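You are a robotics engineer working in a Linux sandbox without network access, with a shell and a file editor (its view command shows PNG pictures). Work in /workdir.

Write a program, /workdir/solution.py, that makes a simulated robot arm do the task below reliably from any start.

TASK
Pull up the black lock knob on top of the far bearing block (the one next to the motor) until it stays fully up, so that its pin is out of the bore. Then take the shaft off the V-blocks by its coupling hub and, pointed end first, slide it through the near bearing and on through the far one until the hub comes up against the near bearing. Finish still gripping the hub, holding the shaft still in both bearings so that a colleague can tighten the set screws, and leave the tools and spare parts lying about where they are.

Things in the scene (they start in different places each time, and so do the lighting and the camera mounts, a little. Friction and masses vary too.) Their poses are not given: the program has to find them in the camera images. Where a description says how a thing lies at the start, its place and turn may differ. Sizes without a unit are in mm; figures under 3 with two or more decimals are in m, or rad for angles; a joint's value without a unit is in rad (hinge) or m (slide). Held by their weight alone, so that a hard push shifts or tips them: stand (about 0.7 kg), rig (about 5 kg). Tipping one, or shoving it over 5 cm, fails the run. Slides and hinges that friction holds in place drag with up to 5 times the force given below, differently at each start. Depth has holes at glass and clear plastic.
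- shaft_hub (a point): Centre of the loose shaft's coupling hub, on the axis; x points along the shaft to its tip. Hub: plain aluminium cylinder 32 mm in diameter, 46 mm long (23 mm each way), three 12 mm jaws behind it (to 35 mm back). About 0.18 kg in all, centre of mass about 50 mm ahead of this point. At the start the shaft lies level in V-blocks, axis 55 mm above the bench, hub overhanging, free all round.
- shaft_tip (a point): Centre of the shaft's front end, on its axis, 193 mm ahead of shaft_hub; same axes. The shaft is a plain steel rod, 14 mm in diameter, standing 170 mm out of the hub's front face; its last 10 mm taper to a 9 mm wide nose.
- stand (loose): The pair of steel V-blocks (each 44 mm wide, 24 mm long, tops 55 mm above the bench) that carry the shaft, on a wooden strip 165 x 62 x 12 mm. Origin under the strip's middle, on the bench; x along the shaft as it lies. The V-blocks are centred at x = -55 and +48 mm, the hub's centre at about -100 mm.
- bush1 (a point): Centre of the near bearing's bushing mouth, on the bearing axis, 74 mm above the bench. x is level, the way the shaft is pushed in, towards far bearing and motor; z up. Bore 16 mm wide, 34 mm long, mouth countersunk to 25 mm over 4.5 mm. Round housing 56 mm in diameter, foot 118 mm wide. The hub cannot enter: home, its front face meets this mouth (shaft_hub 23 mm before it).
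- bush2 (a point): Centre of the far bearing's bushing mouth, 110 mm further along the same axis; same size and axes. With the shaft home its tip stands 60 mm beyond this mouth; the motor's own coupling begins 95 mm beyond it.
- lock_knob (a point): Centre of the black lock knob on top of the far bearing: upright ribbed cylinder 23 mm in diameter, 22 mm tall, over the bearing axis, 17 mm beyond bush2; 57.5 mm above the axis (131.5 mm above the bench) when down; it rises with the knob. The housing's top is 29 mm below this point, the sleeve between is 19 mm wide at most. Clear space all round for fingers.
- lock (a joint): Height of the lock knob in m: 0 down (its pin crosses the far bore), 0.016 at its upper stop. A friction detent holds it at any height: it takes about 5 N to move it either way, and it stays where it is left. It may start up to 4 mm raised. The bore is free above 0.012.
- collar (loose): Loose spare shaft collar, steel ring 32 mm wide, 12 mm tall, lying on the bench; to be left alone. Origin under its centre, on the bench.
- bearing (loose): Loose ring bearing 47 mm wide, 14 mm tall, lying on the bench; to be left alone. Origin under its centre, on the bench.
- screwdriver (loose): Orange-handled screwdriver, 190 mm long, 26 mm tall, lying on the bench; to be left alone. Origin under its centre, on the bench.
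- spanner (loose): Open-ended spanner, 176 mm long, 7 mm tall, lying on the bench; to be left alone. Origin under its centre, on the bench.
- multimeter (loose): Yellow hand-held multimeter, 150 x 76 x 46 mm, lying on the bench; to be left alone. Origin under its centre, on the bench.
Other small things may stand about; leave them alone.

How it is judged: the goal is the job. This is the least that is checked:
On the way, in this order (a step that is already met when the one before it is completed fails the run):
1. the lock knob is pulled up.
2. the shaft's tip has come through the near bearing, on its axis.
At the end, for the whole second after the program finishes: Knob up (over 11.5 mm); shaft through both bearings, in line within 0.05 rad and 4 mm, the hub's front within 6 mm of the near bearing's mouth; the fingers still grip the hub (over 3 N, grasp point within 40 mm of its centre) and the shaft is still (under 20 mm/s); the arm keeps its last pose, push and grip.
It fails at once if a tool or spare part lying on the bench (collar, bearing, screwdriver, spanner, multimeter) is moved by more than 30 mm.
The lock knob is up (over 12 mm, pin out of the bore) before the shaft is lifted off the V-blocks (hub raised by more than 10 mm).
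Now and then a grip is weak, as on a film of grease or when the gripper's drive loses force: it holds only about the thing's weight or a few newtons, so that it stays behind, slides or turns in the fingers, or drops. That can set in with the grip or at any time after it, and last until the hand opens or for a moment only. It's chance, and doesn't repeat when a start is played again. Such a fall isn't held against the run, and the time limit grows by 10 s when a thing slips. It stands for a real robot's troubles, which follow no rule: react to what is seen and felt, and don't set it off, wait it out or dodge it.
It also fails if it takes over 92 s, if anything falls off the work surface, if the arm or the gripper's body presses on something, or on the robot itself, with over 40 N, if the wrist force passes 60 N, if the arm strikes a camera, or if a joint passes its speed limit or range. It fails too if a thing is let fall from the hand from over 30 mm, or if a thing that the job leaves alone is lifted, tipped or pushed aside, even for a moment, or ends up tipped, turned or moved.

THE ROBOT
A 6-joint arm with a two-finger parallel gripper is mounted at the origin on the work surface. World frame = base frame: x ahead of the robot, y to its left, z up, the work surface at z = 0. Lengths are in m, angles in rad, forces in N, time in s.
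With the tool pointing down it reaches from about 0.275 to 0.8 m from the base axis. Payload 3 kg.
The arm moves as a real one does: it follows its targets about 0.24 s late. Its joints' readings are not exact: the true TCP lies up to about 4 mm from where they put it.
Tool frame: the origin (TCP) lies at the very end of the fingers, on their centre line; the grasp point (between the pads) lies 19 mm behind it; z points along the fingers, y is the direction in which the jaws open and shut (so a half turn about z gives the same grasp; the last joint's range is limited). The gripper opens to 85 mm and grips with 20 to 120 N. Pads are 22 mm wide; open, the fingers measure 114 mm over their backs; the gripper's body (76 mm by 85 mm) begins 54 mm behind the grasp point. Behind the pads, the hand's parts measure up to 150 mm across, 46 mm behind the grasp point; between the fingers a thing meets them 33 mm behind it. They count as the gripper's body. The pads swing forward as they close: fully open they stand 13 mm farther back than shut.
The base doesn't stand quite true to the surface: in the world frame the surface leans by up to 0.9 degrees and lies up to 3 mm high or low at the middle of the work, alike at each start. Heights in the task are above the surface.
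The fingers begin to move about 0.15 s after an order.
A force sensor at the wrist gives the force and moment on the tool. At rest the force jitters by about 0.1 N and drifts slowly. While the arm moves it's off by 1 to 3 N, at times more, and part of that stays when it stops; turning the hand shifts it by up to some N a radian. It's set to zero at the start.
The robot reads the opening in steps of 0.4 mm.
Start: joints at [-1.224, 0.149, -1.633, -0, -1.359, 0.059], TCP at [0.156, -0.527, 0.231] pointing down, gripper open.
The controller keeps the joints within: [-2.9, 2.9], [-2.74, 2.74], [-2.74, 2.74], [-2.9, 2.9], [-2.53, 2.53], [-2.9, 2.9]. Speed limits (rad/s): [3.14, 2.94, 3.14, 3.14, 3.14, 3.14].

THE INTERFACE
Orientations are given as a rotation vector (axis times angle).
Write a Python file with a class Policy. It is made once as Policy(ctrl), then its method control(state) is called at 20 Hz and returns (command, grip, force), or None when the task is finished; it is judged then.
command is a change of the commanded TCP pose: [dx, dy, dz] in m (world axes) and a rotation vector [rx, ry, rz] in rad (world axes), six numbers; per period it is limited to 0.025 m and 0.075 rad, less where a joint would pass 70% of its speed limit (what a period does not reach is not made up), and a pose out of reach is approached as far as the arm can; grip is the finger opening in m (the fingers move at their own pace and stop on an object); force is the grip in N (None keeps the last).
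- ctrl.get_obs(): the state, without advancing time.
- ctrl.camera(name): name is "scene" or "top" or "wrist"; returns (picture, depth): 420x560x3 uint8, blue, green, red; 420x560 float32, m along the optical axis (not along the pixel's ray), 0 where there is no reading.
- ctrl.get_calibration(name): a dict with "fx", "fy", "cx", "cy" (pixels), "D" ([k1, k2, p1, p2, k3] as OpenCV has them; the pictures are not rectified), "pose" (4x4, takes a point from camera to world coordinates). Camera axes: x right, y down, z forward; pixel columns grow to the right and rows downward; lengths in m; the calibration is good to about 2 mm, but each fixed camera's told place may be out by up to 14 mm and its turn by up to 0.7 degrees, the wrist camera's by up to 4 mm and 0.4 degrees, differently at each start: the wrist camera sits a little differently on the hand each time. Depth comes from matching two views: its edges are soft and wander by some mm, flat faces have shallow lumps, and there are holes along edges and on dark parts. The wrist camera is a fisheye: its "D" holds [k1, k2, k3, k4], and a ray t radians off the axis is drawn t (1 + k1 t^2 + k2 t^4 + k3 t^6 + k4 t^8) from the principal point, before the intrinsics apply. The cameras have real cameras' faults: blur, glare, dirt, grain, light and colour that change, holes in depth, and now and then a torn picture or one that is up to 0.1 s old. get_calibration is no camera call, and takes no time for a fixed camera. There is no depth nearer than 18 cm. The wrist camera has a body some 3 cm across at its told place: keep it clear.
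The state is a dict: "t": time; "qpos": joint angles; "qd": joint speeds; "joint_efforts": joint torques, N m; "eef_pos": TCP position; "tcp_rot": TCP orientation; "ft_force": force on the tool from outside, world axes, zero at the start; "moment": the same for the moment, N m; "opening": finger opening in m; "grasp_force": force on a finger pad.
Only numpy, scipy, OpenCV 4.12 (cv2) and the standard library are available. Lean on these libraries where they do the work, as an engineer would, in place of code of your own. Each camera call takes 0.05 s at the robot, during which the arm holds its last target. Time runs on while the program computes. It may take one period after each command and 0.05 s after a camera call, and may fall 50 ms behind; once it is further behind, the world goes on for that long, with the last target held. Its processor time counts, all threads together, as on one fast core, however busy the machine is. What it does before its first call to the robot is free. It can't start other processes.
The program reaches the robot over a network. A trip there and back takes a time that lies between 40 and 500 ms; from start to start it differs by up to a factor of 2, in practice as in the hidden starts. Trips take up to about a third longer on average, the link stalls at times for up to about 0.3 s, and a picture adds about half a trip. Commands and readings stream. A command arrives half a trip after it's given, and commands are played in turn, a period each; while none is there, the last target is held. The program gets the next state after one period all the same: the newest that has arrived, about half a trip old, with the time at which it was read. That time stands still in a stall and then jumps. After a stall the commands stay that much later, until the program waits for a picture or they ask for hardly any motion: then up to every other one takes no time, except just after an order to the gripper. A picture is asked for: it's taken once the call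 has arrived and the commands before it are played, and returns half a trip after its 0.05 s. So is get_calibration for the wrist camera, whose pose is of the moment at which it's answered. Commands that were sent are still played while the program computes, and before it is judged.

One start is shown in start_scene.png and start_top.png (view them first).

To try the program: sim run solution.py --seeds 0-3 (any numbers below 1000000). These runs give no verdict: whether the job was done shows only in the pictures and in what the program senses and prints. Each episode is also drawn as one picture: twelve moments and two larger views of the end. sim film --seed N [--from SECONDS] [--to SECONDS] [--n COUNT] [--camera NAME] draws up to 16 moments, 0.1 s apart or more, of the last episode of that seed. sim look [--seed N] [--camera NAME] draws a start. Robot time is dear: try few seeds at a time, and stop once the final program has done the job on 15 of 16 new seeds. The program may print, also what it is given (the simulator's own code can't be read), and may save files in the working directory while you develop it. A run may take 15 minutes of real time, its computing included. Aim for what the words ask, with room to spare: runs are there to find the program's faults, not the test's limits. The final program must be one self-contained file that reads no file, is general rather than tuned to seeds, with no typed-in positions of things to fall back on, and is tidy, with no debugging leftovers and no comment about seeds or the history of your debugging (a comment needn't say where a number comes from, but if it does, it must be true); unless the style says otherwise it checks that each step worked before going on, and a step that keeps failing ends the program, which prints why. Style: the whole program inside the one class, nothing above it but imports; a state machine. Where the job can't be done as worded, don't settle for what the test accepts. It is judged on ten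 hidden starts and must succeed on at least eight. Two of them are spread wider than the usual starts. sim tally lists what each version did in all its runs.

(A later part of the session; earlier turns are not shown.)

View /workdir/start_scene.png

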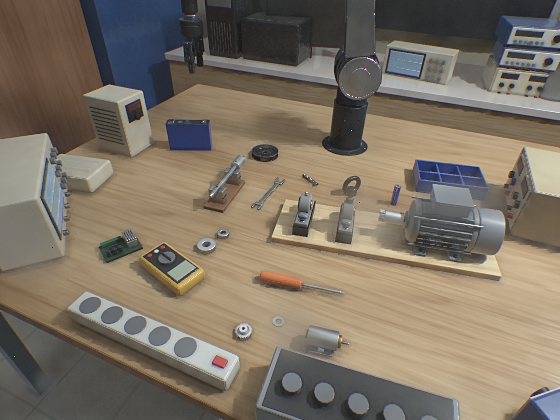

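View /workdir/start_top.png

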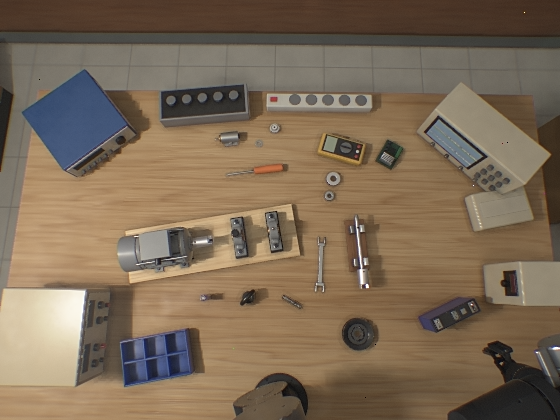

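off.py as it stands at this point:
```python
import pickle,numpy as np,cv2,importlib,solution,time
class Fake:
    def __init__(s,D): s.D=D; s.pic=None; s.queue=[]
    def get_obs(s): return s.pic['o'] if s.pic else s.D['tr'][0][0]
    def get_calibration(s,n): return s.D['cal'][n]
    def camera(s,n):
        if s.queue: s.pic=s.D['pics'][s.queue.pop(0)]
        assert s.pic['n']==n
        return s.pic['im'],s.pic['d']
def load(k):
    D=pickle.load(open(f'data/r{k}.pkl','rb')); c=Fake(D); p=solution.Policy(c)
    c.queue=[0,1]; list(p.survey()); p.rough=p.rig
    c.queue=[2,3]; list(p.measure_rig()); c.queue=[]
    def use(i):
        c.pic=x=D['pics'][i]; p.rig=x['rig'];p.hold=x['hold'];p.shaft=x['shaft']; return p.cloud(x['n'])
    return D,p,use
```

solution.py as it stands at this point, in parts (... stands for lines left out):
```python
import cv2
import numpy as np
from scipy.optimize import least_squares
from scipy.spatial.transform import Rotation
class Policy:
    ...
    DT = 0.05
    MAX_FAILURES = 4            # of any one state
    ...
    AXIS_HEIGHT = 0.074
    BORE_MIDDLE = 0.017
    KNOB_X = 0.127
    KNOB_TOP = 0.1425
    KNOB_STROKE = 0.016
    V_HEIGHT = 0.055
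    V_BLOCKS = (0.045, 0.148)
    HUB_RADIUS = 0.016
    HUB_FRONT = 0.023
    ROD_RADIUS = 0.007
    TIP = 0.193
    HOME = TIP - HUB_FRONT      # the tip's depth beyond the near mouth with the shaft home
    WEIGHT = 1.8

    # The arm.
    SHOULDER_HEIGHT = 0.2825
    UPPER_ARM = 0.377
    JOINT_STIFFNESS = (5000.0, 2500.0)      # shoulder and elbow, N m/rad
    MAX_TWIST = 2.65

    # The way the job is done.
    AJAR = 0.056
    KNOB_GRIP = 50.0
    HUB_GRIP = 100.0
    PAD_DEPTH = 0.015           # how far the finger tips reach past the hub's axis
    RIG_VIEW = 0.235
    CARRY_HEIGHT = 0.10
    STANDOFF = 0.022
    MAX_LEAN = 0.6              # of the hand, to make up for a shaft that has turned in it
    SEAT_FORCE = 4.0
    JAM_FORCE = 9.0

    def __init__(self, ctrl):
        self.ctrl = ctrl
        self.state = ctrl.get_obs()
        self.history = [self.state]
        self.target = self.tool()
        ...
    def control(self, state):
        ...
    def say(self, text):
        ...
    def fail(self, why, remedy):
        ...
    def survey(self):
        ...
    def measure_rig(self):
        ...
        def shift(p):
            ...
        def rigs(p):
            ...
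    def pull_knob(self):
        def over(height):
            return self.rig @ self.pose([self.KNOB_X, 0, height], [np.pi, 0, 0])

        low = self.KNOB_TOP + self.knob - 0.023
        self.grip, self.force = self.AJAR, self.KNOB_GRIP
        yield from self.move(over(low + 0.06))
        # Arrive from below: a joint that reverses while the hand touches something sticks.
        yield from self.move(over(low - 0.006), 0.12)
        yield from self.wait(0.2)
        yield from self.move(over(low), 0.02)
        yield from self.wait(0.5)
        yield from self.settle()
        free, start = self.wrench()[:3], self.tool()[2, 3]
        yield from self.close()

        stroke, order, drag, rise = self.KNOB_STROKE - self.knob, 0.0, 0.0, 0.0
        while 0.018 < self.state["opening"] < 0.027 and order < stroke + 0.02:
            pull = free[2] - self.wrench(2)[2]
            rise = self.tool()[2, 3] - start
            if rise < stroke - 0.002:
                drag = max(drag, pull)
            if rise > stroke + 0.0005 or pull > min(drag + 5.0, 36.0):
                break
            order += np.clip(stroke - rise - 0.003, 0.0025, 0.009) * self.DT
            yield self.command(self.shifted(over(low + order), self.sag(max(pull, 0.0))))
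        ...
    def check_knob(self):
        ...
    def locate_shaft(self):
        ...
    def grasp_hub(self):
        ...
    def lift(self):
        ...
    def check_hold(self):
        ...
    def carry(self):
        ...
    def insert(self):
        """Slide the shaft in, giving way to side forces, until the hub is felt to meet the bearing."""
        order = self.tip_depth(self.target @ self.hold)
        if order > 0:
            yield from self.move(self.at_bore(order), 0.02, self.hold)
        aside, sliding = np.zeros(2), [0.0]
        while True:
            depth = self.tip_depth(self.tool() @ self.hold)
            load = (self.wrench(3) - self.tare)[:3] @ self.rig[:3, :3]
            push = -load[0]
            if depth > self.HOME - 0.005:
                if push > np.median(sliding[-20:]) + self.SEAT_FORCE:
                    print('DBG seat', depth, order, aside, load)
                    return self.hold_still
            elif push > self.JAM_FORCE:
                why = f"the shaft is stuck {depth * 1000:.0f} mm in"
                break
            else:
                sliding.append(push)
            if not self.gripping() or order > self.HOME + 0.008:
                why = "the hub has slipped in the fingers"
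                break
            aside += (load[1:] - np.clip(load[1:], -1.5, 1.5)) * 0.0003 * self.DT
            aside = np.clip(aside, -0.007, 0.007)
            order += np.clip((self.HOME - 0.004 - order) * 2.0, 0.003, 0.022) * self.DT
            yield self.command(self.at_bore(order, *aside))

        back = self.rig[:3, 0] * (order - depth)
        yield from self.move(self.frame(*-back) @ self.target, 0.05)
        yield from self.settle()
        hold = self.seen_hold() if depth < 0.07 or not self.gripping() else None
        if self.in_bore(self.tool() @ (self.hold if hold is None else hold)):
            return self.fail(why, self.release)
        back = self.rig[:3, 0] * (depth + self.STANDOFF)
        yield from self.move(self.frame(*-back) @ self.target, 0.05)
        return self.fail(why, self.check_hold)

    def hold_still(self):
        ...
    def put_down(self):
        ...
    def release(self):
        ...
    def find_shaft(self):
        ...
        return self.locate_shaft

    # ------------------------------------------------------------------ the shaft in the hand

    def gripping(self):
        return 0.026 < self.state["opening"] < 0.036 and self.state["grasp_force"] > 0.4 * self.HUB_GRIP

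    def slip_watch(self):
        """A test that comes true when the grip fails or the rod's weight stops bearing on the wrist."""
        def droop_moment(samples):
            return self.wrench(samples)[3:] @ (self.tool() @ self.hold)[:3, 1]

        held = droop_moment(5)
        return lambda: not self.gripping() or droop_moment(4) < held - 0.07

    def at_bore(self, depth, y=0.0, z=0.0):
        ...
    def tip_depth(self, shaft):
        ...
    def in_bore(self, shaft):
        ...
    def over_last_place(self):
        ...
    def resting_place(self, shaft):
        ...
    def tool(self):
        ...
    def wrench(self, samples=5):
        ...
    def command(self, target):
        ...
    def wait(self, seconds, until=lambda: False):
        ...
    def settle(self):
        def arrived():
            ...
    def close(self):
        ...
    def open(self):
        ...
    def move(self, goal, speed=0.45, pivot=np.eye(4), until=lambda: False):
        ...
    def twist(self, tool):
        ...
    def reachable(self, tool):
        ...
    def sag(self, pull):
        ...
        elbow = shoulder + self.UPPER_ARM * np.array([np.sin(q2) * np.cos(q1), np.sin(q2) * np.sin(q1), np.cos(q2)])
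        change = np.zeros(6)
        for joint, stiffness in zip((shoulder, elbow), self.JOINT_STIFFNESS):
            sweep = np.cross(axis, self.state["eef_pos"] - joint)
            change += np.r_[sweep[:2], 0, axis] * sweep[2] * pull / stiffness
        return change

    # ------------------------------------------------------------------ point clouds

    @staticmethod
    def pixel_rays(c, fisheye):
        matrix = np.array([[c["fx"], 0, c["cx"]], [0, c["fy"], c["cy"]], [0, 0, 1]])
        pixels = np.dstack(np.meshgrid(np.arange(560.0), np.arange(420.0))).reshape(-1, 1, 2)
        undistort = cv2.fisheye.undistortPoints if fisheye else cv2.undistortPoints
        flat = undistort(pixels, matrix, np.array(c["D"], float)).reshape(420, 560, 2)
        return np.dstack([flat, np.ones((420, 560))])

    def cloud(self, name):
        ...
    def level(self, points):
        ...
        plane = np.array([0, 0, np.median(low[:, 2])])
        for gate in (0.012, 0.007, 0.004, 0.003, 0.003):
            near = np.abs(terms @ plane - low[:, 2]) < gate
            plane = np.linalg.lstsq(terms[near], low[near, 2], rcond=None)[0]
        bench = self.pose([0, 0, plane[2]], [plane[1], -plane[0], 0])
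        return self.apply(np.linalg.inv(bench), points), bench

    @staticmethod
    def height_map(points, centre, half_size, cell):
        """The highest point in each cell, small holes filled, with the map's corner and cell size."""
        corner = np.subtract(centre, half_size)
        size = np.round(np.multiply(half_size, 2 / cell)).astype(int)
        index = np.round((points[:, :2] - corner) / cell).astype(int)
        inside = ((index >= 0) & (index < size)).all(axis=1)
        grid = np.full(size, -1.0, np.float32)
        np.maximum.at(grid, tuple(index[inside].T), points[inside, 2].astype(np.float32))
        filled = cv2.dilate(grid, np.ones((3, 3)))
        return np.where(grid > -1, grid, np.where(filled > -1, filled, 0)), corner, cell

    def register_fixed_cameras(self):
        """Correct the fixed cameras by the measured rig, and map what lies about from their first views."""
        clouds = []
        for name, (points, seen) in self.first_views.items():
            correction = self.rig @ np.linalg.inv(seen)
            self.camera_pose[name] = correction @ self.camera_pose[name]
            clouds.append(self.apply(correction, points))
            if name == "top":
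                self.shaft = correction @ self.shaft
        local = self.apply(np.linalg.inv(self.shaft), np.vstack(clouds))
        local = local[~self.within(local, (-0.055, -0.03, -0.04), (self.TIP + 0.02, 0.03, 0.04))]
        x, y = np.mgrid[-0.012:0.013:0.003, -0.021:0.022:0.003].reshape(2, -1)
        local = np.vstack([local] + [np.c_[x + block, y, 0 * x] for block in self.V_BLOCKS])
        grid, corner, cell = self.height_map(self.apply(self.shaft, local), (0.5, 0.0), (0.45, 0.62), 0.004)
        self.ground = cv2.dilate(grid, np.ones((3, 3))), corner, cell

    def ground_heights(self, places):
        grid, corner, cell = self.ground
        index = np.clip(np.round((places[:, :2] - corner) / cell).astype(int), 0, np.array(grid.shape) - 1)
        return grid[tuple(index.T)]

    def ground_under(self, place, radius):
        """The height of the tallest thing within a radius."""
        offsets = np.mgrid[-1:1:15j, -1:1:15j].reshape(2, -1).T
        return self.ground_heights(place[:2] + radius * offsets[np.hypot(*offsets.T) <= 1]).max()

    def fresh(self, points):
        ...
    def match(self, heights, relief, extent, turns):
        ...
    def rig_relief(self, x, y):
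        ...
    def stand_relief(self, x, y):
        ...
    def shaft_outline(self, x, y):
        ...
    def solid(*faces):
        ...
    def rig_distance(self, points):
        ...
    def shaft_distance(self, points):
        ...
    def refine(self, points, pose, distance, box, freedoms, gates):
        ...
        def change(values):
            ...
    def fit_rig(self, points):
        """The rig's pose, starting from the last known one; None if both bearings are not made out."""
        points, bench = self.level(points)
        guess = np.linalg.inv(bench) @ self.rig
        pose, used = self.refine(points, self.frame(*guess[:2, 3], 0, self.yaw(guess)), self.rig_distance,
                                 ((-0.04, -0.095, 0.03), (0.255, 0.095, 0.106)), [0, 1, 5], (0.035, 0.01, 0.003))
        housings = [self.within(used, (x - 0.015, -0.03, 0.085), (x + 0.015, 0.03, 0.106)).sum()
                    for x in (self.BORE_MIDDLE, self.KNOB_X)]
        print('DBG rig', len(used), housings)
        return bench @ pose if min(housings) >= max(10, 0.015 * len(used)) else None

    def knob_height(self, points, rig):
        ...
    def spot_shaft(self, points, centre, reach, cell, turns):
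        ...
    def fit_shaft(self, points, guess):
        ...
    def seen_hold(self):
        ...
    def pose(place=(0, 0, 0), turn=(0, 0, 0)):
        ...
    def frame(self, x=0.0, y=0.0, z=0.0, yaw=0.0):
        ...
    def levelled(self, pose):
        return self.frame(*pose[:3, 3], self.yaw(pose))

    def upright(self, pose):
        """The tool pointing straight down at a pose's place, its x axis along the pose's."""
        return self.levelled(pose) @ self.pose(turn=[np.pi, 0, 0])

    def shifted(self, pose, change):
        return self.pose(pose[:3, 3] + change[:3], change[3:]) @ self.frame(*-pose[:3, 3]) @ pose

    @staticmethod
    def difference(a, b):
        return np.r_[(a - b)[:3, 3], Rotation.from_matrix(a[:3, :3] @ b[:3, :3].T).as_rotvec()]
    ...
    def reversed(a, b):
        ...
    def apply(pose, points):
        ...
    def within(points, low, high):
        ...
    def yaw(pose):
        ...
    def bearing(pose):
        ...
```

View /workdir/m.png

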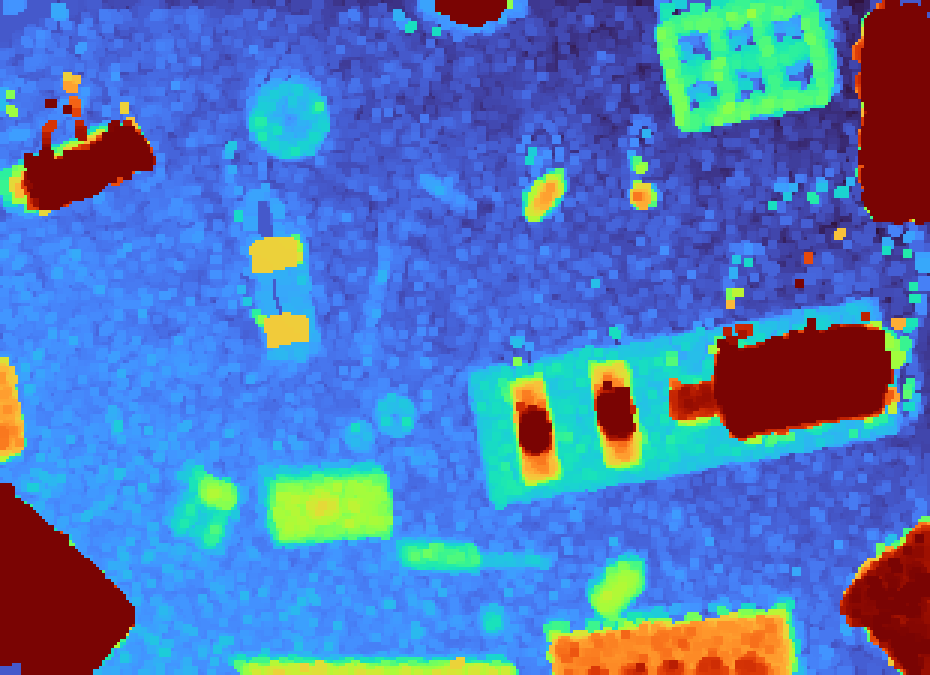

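```bash
cd /workdir; python3 - <<'E'
s=open('solution.py').read()
a=s.index('    def register_fixed_cameras'); b=s.index('    def ground_under')
s=s[:a]+'''    def register_fixed_cameras(self):
        """Correct the fixed cameras by the measured rig, and map what lies about from the first top view."""
        corrections = {name: self.rig @ np.linalg.inv(seen) for name, (_, seen) in self.first_views.items()}
        for name, correction in corrections.items():
            self.camera_pose[name] = correction @ self.camera_pose[name]
        local = self.apply(np.linalg.inv(self.shaft), self.first_views["top"][0])
        self.shaft = corrections["top"] @ self.shaft
        local = local[~self.within(local, (-0.055, -0.03, -0.04), (self.TIP + 0.02, 0.03, 0.04))]
        x, y = np.mgrid[-0.012:0.013:0.003, -0.021:0.022:0.003].reshape(2, -1)
        local = np.vstack([local] + [np.c_[x + block, y, 0 * x] for block in self.V_BLOCKS])
        points, bench = self.level(self.apply(self.shaft, local))
        grid, corner, cell = self.height_map(points, (0.5, 0.0), (0.45, 0.62), 0.004)
        grid = cv2.dilate(cv2.medianBlur(grid, 3), np.ones((3, 3)))
        x, y = np.indices(grid.shape) * cell + corner[:, None, None]
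        self.ground = grid + bench[2, 0] * x + bench[2, 1] * y + bench[2, 3], corner, cell

    def ground_heights(self, places):
        grid, corner, cell = self.ground
        index = np.clip(np.round((places[:, :2] - corner) / cell).astype(int), 0, np.array(grid.shape) - 1)
        return grid[tuple(index.T)]

'''+s[b:]
s=s.replace("print('DBG rig', len(used), housings)","print('DBG rig', len(used), *housings)")
open('solution.py','w').write(s)
E
python3 -c "
from off import *
D,p,use=load(3);P=use(6)
for xy in ([.45,-.35],[.3,-.35],[.3,-.1],[.7,-.2],[.4,0]): print('ground',p.ground_under(np.array(xy),.02)-(p.level(P)[1]@[*xy,0,1])[2])
" | grep ground
cat solution.py wrap.py > dev.py; sim run dev.py --seeds 1-2
```

```text
ground 0.003697458736866775
ground 0.005338529487593129
ground 0.004812404968540978
ground 0.04660057423255824
ground 0.0035762757553975053
seed 1: ran (42.91 s, 0.8 s of it while the program computed)
  peaks (forces smoothed over 0.04 s; joint_speed as a share of its limit): {'wrist_N': 16.55, 'joint_speed': 0.45}
  printed:
    DBG 0.014254195 0.015778434
    DBG rig 866 77 48
    DBG rig 1639 152 138
    DBG rig 4667 863 429
    DBG rig 4660 577 308
    DBG [ 0.0017  0.0023 -0.0019 -0.0004] [ 0.     -0.      0.0001  0.      0.     -0.0004] 0.0025967747489000492
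    DBG 0.013403225251099951 0.015206331665745872 0.014001141112615148 12.843440740954534
    DBG rig 4426 549 247
    DBG moved [-0.0012  0.      0.0004  0.0014  0.002   0.0026]
    [ 18.3 s] check_knob: the knob is 16.0 mm up, as seen
    DBG spot 0.21908903 1458
    DBG fit 537 1081
    DBG shaft [ 3.399e-01 -2.592e-01  5.480e-02  1.310e-02  2.000e-04 -1.000e-04]
    DBG hold 105 [ 0.      0.0007 -0.0041 -0.     -0.0143  0.    ] -0.0014
    DBG hold 255 [-0.      0.0011  0.0002  0.      0.0022 -0.    ] -0.0002
    DBG seat 0.1707339681215383 0.1729275716277371 [0. 0.] [-4.70563947  0.46370341 -0.2421509 ]
    DBG end [-10.3   0.3  -0.3] 0.17081146084589577
    [ 41.4 s] hold_still: the shaft is home in both bearings
    log 5
seed 2: ran (43.76 s, 1.18 s of it while the program computed)
  peaks (forces smoothed over 0.04 s; joint_speed as a share of its limit): {'wrist_N': 16.6, 'joint_speed': 0.45}
  printed:
    DBG 0.014625878 0.014973338
    DBG rig 937 89 61
    DBG rig 1633 131 124
    DBG rig 3984 716 405
    DBG rig 4164 525 259
    DBG [ 0.0038 -0.0003  0.0024 -0.0012] [-0.      0.      0.      0.     -0.     -0.0011] 0.0038834277243472715
    DBG 0.012116572275652729 0.014175583157850712 0.012763609175504204 12.77895902402006
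    DBG rig 4525 560 281
    DBG moved [-0.0001 -0.      0.0003 -0.     -0.0004 -0.0011]
    [ 18.4 s] check_knob: the knob is 16.4 mm up, as seen
    DBG spot 0.24350742 1343
    DBG fit 432 1095
    DBG shaft [ 4.023e-01 -3.380e-01  5.480e-02  4.000e-04 -2.800e-03 -0.000e+00]
    DBG hold 90 [ 0.0001 -0.0026  0.0044 -0.      0.0209 -0.    ] 0.0004
    DBG hold 154 [ 0.      0.0025  0.0021 -0.      0.012  -0.    ] -0.0002
    DBG seat 0.17090583072795484 0.1729275716277371 [0. 0.] [-4.3354954   0.78781302  0.34481835]
    DBG end [-9.5  1.7  1.2] 0.17098283720442842
    [ 42.3 s] hold_still: the shaft is home in both bearings
    log 4
seed 1 drawn, picture: /workdir/pics/film_6_1.png
seed 2 drawn, picture: /workdir/pics/film_6_2.png
2 run
```

```bash
cd /workdir; python3 plot.py 5 10 17 m.png; python3 plot.py 5 29 45 m2.png
```

View /workdir/m.png

View /workdir/m2.png

View /workdir/pics/film_6_2.png

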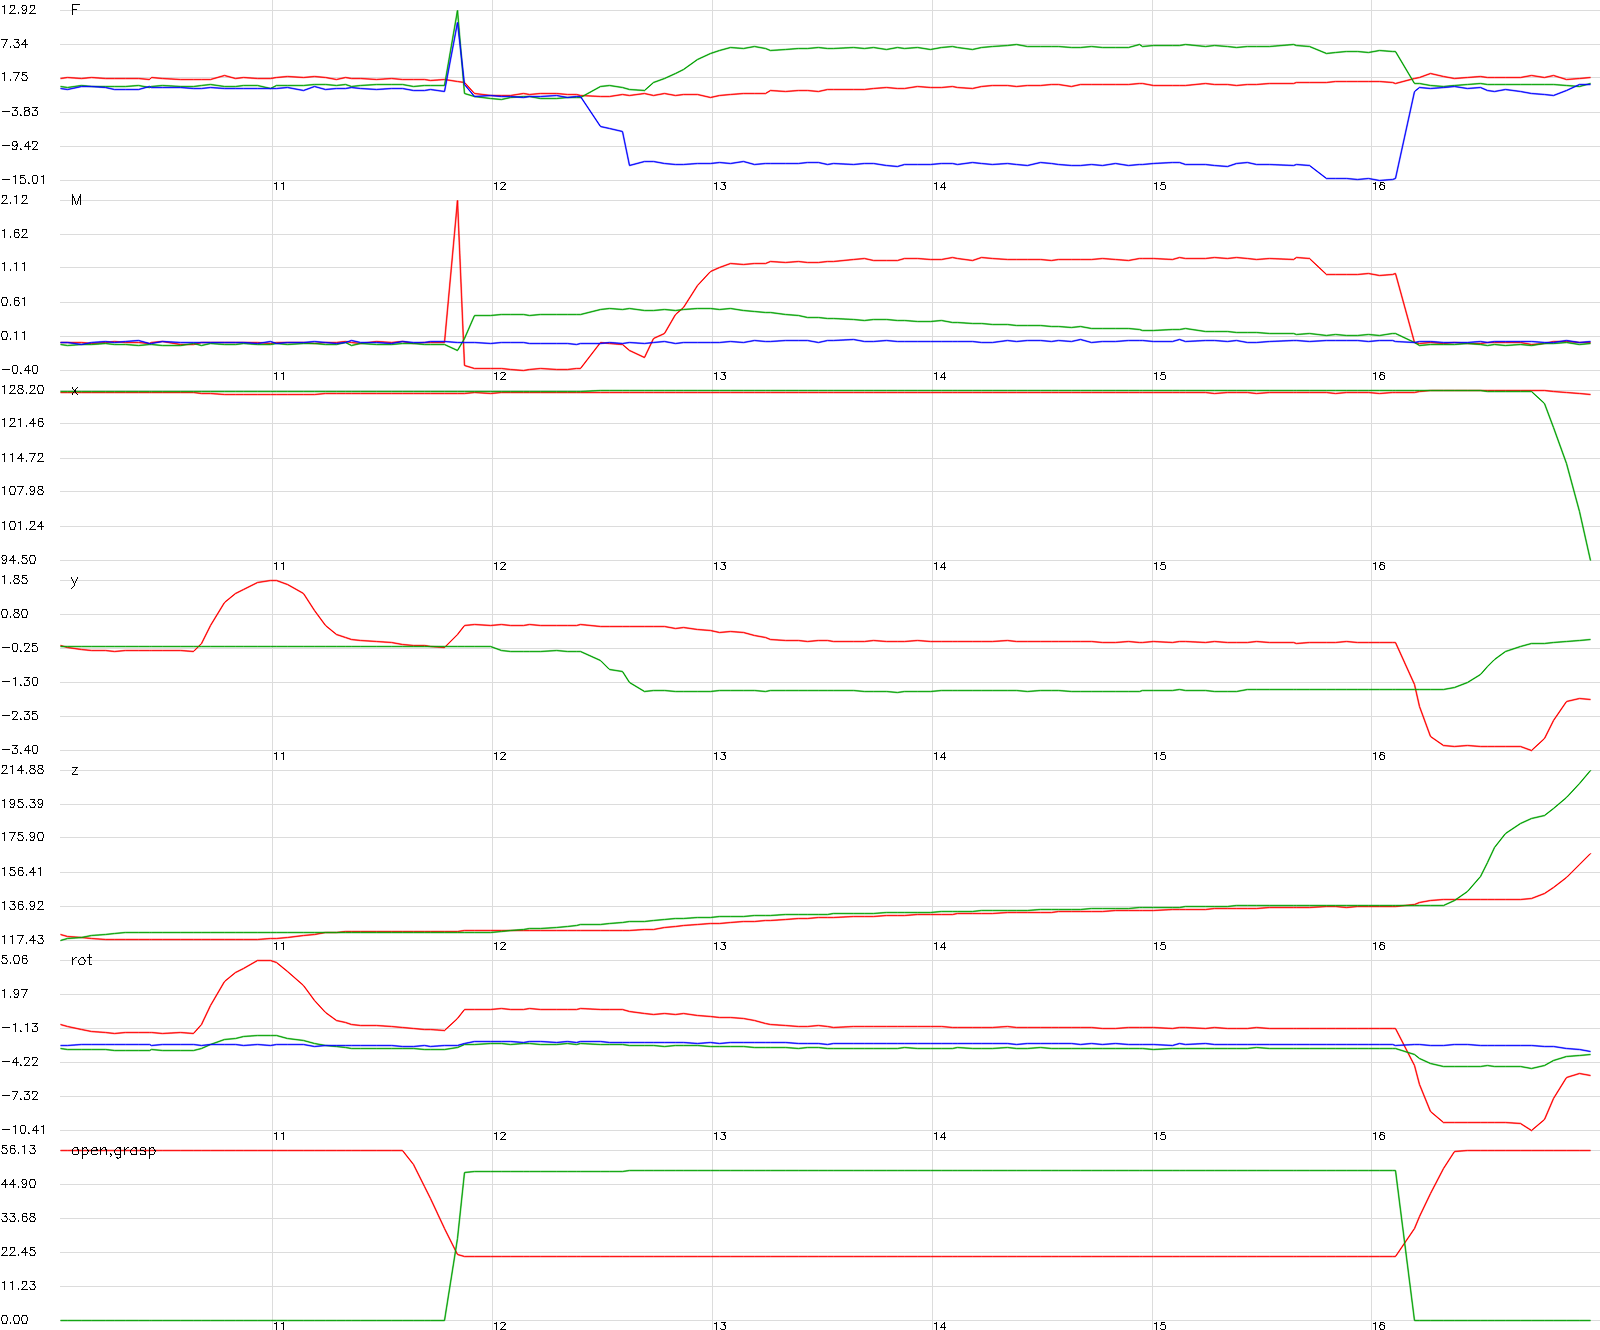

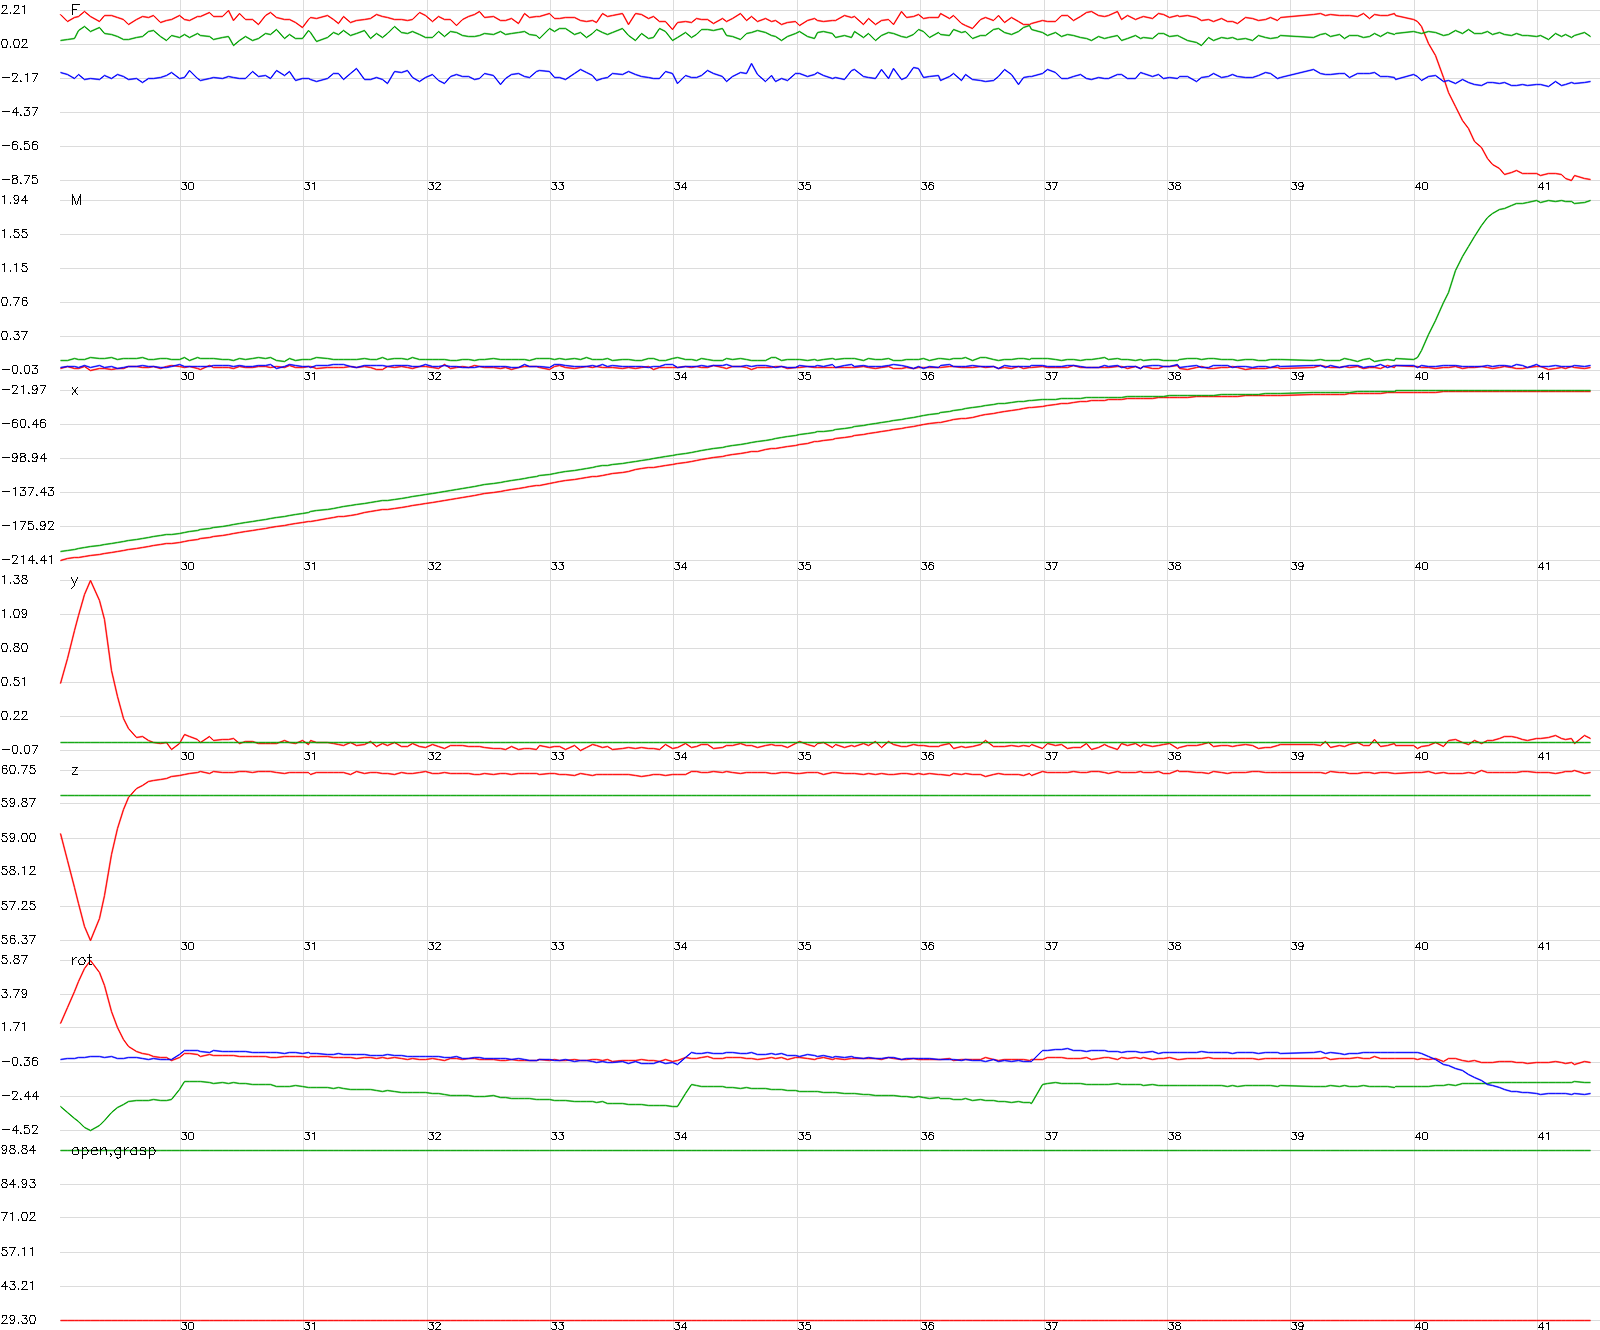

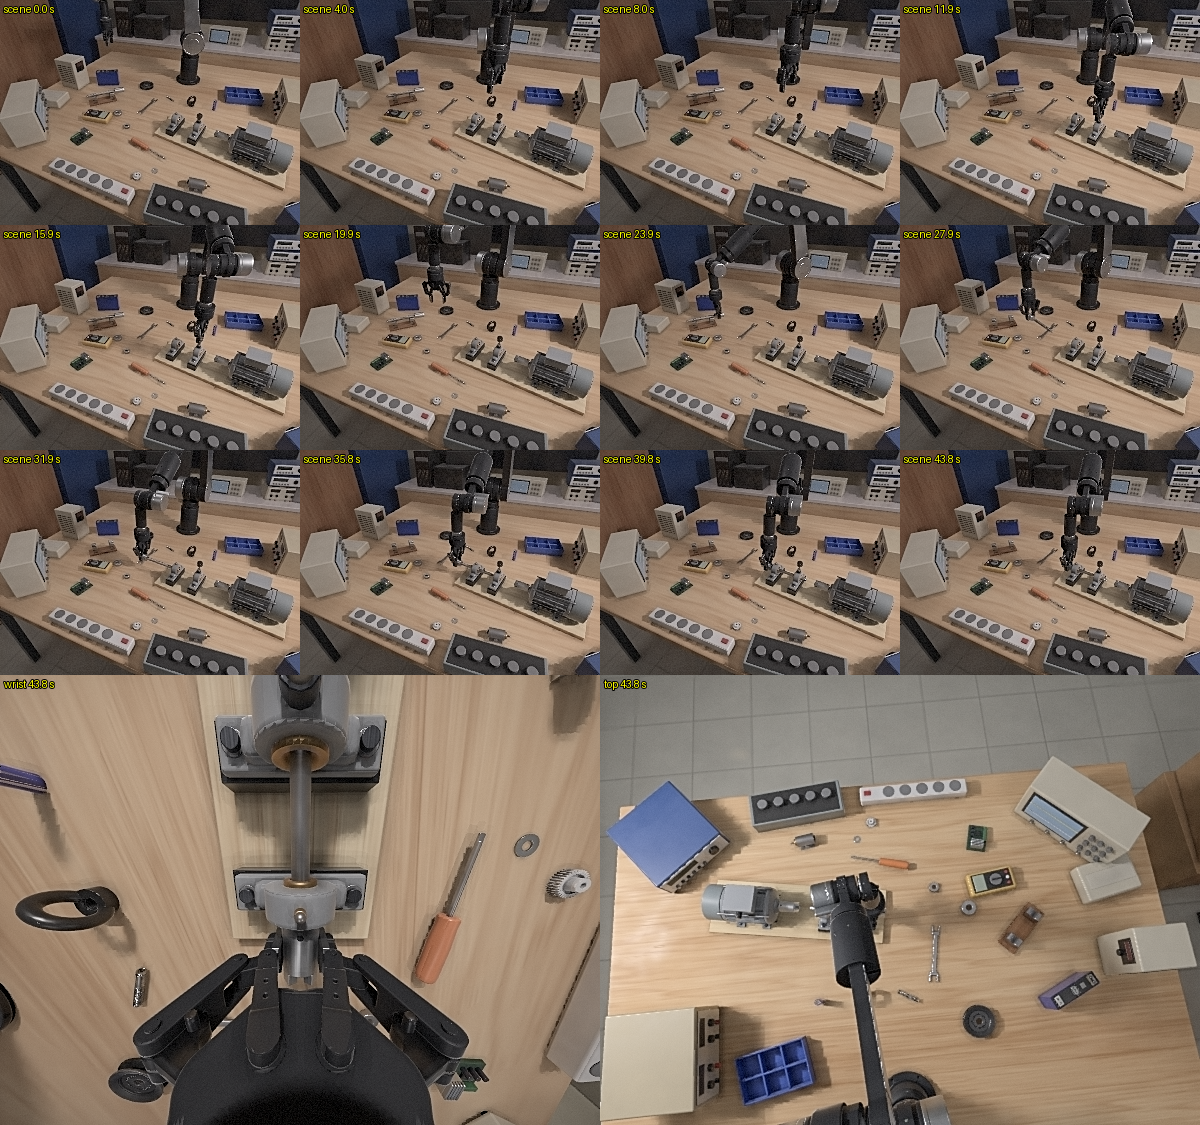

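```bash
cd /workdir; python3 - <<'E'
s=open('solution.py').read()
def rep(a,b):
    global s
    assert s.count(a)==1,a; s=s.replace(a,b)
a=s.index('    def sag('); b=s.index('    # ------------------------------------------------------------------ point clouds'); s=s[:a]+s[b:]
a=s.index('    def shifted('); b=s.index('    @staticmethod\n    def difference'); s=s[:a]+s[b:]
rep("self.shifted(over(low + order), self.sag(max(pull, 0.0)))","over(low + order)")
rep('''    # The arm.
    SHOULDER_HEIGHT = 0.2825
    UPPER_ARM = 0.377
    JOINT_STIFFNESS = (5000.0, 2500.0)      # shoulder and elbow, N m/rad
    MAX_TWIST = 2.65

''','')
rep("    SEAT_FORCE = 4.0\n","    MAX_TWIST = 2.65            # of the last joint\n    SEAT_FORCE = 4.5\n")
rep('''                if push > np.median(sliding[-20:]) + self.SEAT_FORCE:
                    print('DBG seat', depth, order, aside, load)
                    return self.hold_still
''','''                friction = np.median(sliding[-20:])
                if push > friction + self.SEAT_FORCE / 2:
                    yield from self.wait(0.6)       # the arm is still catching up
                    print('DBG seat', depth, order, aside, load, friction)
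                    if -self.load()[0] > friction + self.SEAT_FORCE:
                        return self.hold_still
                    order += 0.0008
''')
rep("load = (self.wrench(3) - self.tare)[:3] @ self.rig[:3, :3]\n","load = self.load()\n")
rep("    def slip_watch","""    def load(self):
        \"\"\"The contact force on the held shaft, in the rig's axes.\"\"\"
        return (self.wrench(3) - self.tare)[:3] @ self.rig[:3, :3]

    def slip_watch""")
rep("* 2.0, 0.003, 0.022)","* 2.0, 0.0025, 0.022)")
open('solution.py','w').write(s)
E
cat > x_inj.py <<'E'
class Policy(Logged):
    def control(s,st):
        r=Logged.control(s,st)
        if r is None: return r
        step,delay,dur,gap=INJ
        if s.step.__name__==step and not hasattr(s,'t0'): s.t0=st['t']+delay
        if hasattr(s,'t0') and s.t0<=st['t']<s.t0+dur and not hasattr(s,'over'):
            if not hasattr(s,'said'): s.said=1; print('INJECT',st['t'],INJ)
            if r[1]>0.04: s.over=1
            else: return r[0],gap,r[2]
        return r
E
cat > inj.sh <<'E'
#!/bin/bash
# inj.sh seed "('carry',0.6,0.3,0.033)"
(cat solution.py wrap.py x_inj.py; echo "INJ=$2") > dev_$1.py; sim run dev_$1.py --seeds $1 | grep -v "DBG rig"
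E
chmod +x inj.sh; ./inj.sh 3 "('carry',0.7,0.5,0.04)";  ./inj.sh 4 "('carry',0.7,0.15,0.0315)"
```

```text
seed 3: ran (57.71 s, 0.87 s of it while the program computed)
  peaks (forces smoothed over 0.04 s; joint_speed as a share of its limit): {'wrist_N': 22.92, 'joint_speed': 0.45}
  printed:
    DBG 0.015289391 0.01562971
    DBG [-0.     -0.0003 -0.0042  0.0001] [0.     0.     0.0001 0.     0.     0.0008] 0.0031989274382206723
    DBG 0.012801072561779328 0.013753025745382017 0.01332681099155815 12.837835634123328
    DBG moved [-0.0008 -0.0009  0.0003 -0.0003  0.0013  0.0034]
    [ 17.5 s] check_knob: the knob is 15.9 mm up, as seen
    DBG spot 0.21990247 1418
    DBG fit 526 1093
    DBG shaft [ 3.950e-01 -2.906e-01  5.460e-02  4.800e-03 -5.200e-03 -1.000e-04]
    DBG hold 98 [-0.0001  0.0001 -0.0048  0.     -0.0375  0.    ] 0.0024
    INJECT 25.0667 ('carry', 0.7, 0.5, 0.04)
    [ 25.4 s] carry: the shaft's weight has shifted
    [ 26.3 s] check_hold: the shaft has dropped
    DBG spot 0.4304053 727
    DBG fit 240 581
    DBG spot 0.21835297 1793
    DBG fit 441 1424
    DBG shaft [ 0.3016 -0.3182  0.0211  0.0432 -0.2826 -0.0019]
    DBG hold 69 [ 0.0001  0.0001  0.0036 -0.      0.0306 -0.    ] -0.0023
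    [ 37.3 s] carry: the shaft's weight has shifted
    DBG hold 83 [-0.      0.0012 -0.0005 -0.      0.0177 -0.    ] -0.0039
    [ 39.5 s] carry: the shaft's weight has shifted
    DBG hold 164 [-0.      0.0019 -0.0014 -0.     -0.013   0.    ] 0.0011
    DBG hold 158 [-0.      0.0018  0.0006  0.     -0.0046 -0.    ] 0.0015
    DBG seat 0.1712367223022771 0.17305733301846563 [ 0.00034206 -0.00066881] [-3.40849234 -0.06946729  0.04645295] 0.5263633230731882
    DBG end [-9.3  0.1 -2.6] 0.17137992758461323
    [ 56.3 s] hold_still: the shaft is home in both bearings
    log 6
seed 3 drawn, picture: /workdir/pics/film_7_3.png
1 run
seed 4: ran (45.22 s, 0.52 s of it while the program computed)
  peaks (forces smoothed over 0.04 s; joint_speed as a share of its limit): {'wrist_N': 9.51, 'joint_speed': 0.45}
  printed:
    DBG 0.01599436 0.01534165
    DBG [-0.0001 -0.0002 -0.0025  0.0007] [-0.      0.      0.      0.     -0.     -0.0002] 0.003131210830219
    DBG 0.012868789169781 0.013930349020751586 0.013370857441983769 5.564554609625398
    DBG moved [-0.0004 -0.0003  0.0002 -0.0001  0.0005  0.0001]
    [ 18.1 s] check_knob: the knob is 16.5 mm up, as seen
    DBG spot 0.246183 1409
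    DBG fit 485 1105
    DBG shaft [ 4.577e-01 -2.318e-01  5.480e-02  9.000e-03 -3.900e-03 -1.000e-04]
    DBG hold 134 [ 0.     -0.0003  0.0024  0.      0.0269 -0.    ] -0.0028
    INJECT 25.7 ('carry', 0.7, 0.15, 0.0315)
    [ 26.1 s] carry: the shaft's weight has shifted
    DBG hold 105 [ 0.      0.0018 -0.0028 -0.     -0.007   0.    ] -0.0014
    DBG hold 158 [0.     0.0012 0.0005 0.     0.006  0.    ] -0.0007
    DBG seat 0.17057845062141724 0.17218233301846572 [0. 0.] [-2.42086393  0.24635382 -0.29455656] -0.14348120138787807
    DBG end [-8.8 -0.4  0.8] 0.17070230860203228
    [ 43.7 s] hold_still: the shaft is home in both bearings
    log 7
seed 4 drawn, picture: /workdir/pics/film_8_4.png
1 run
```

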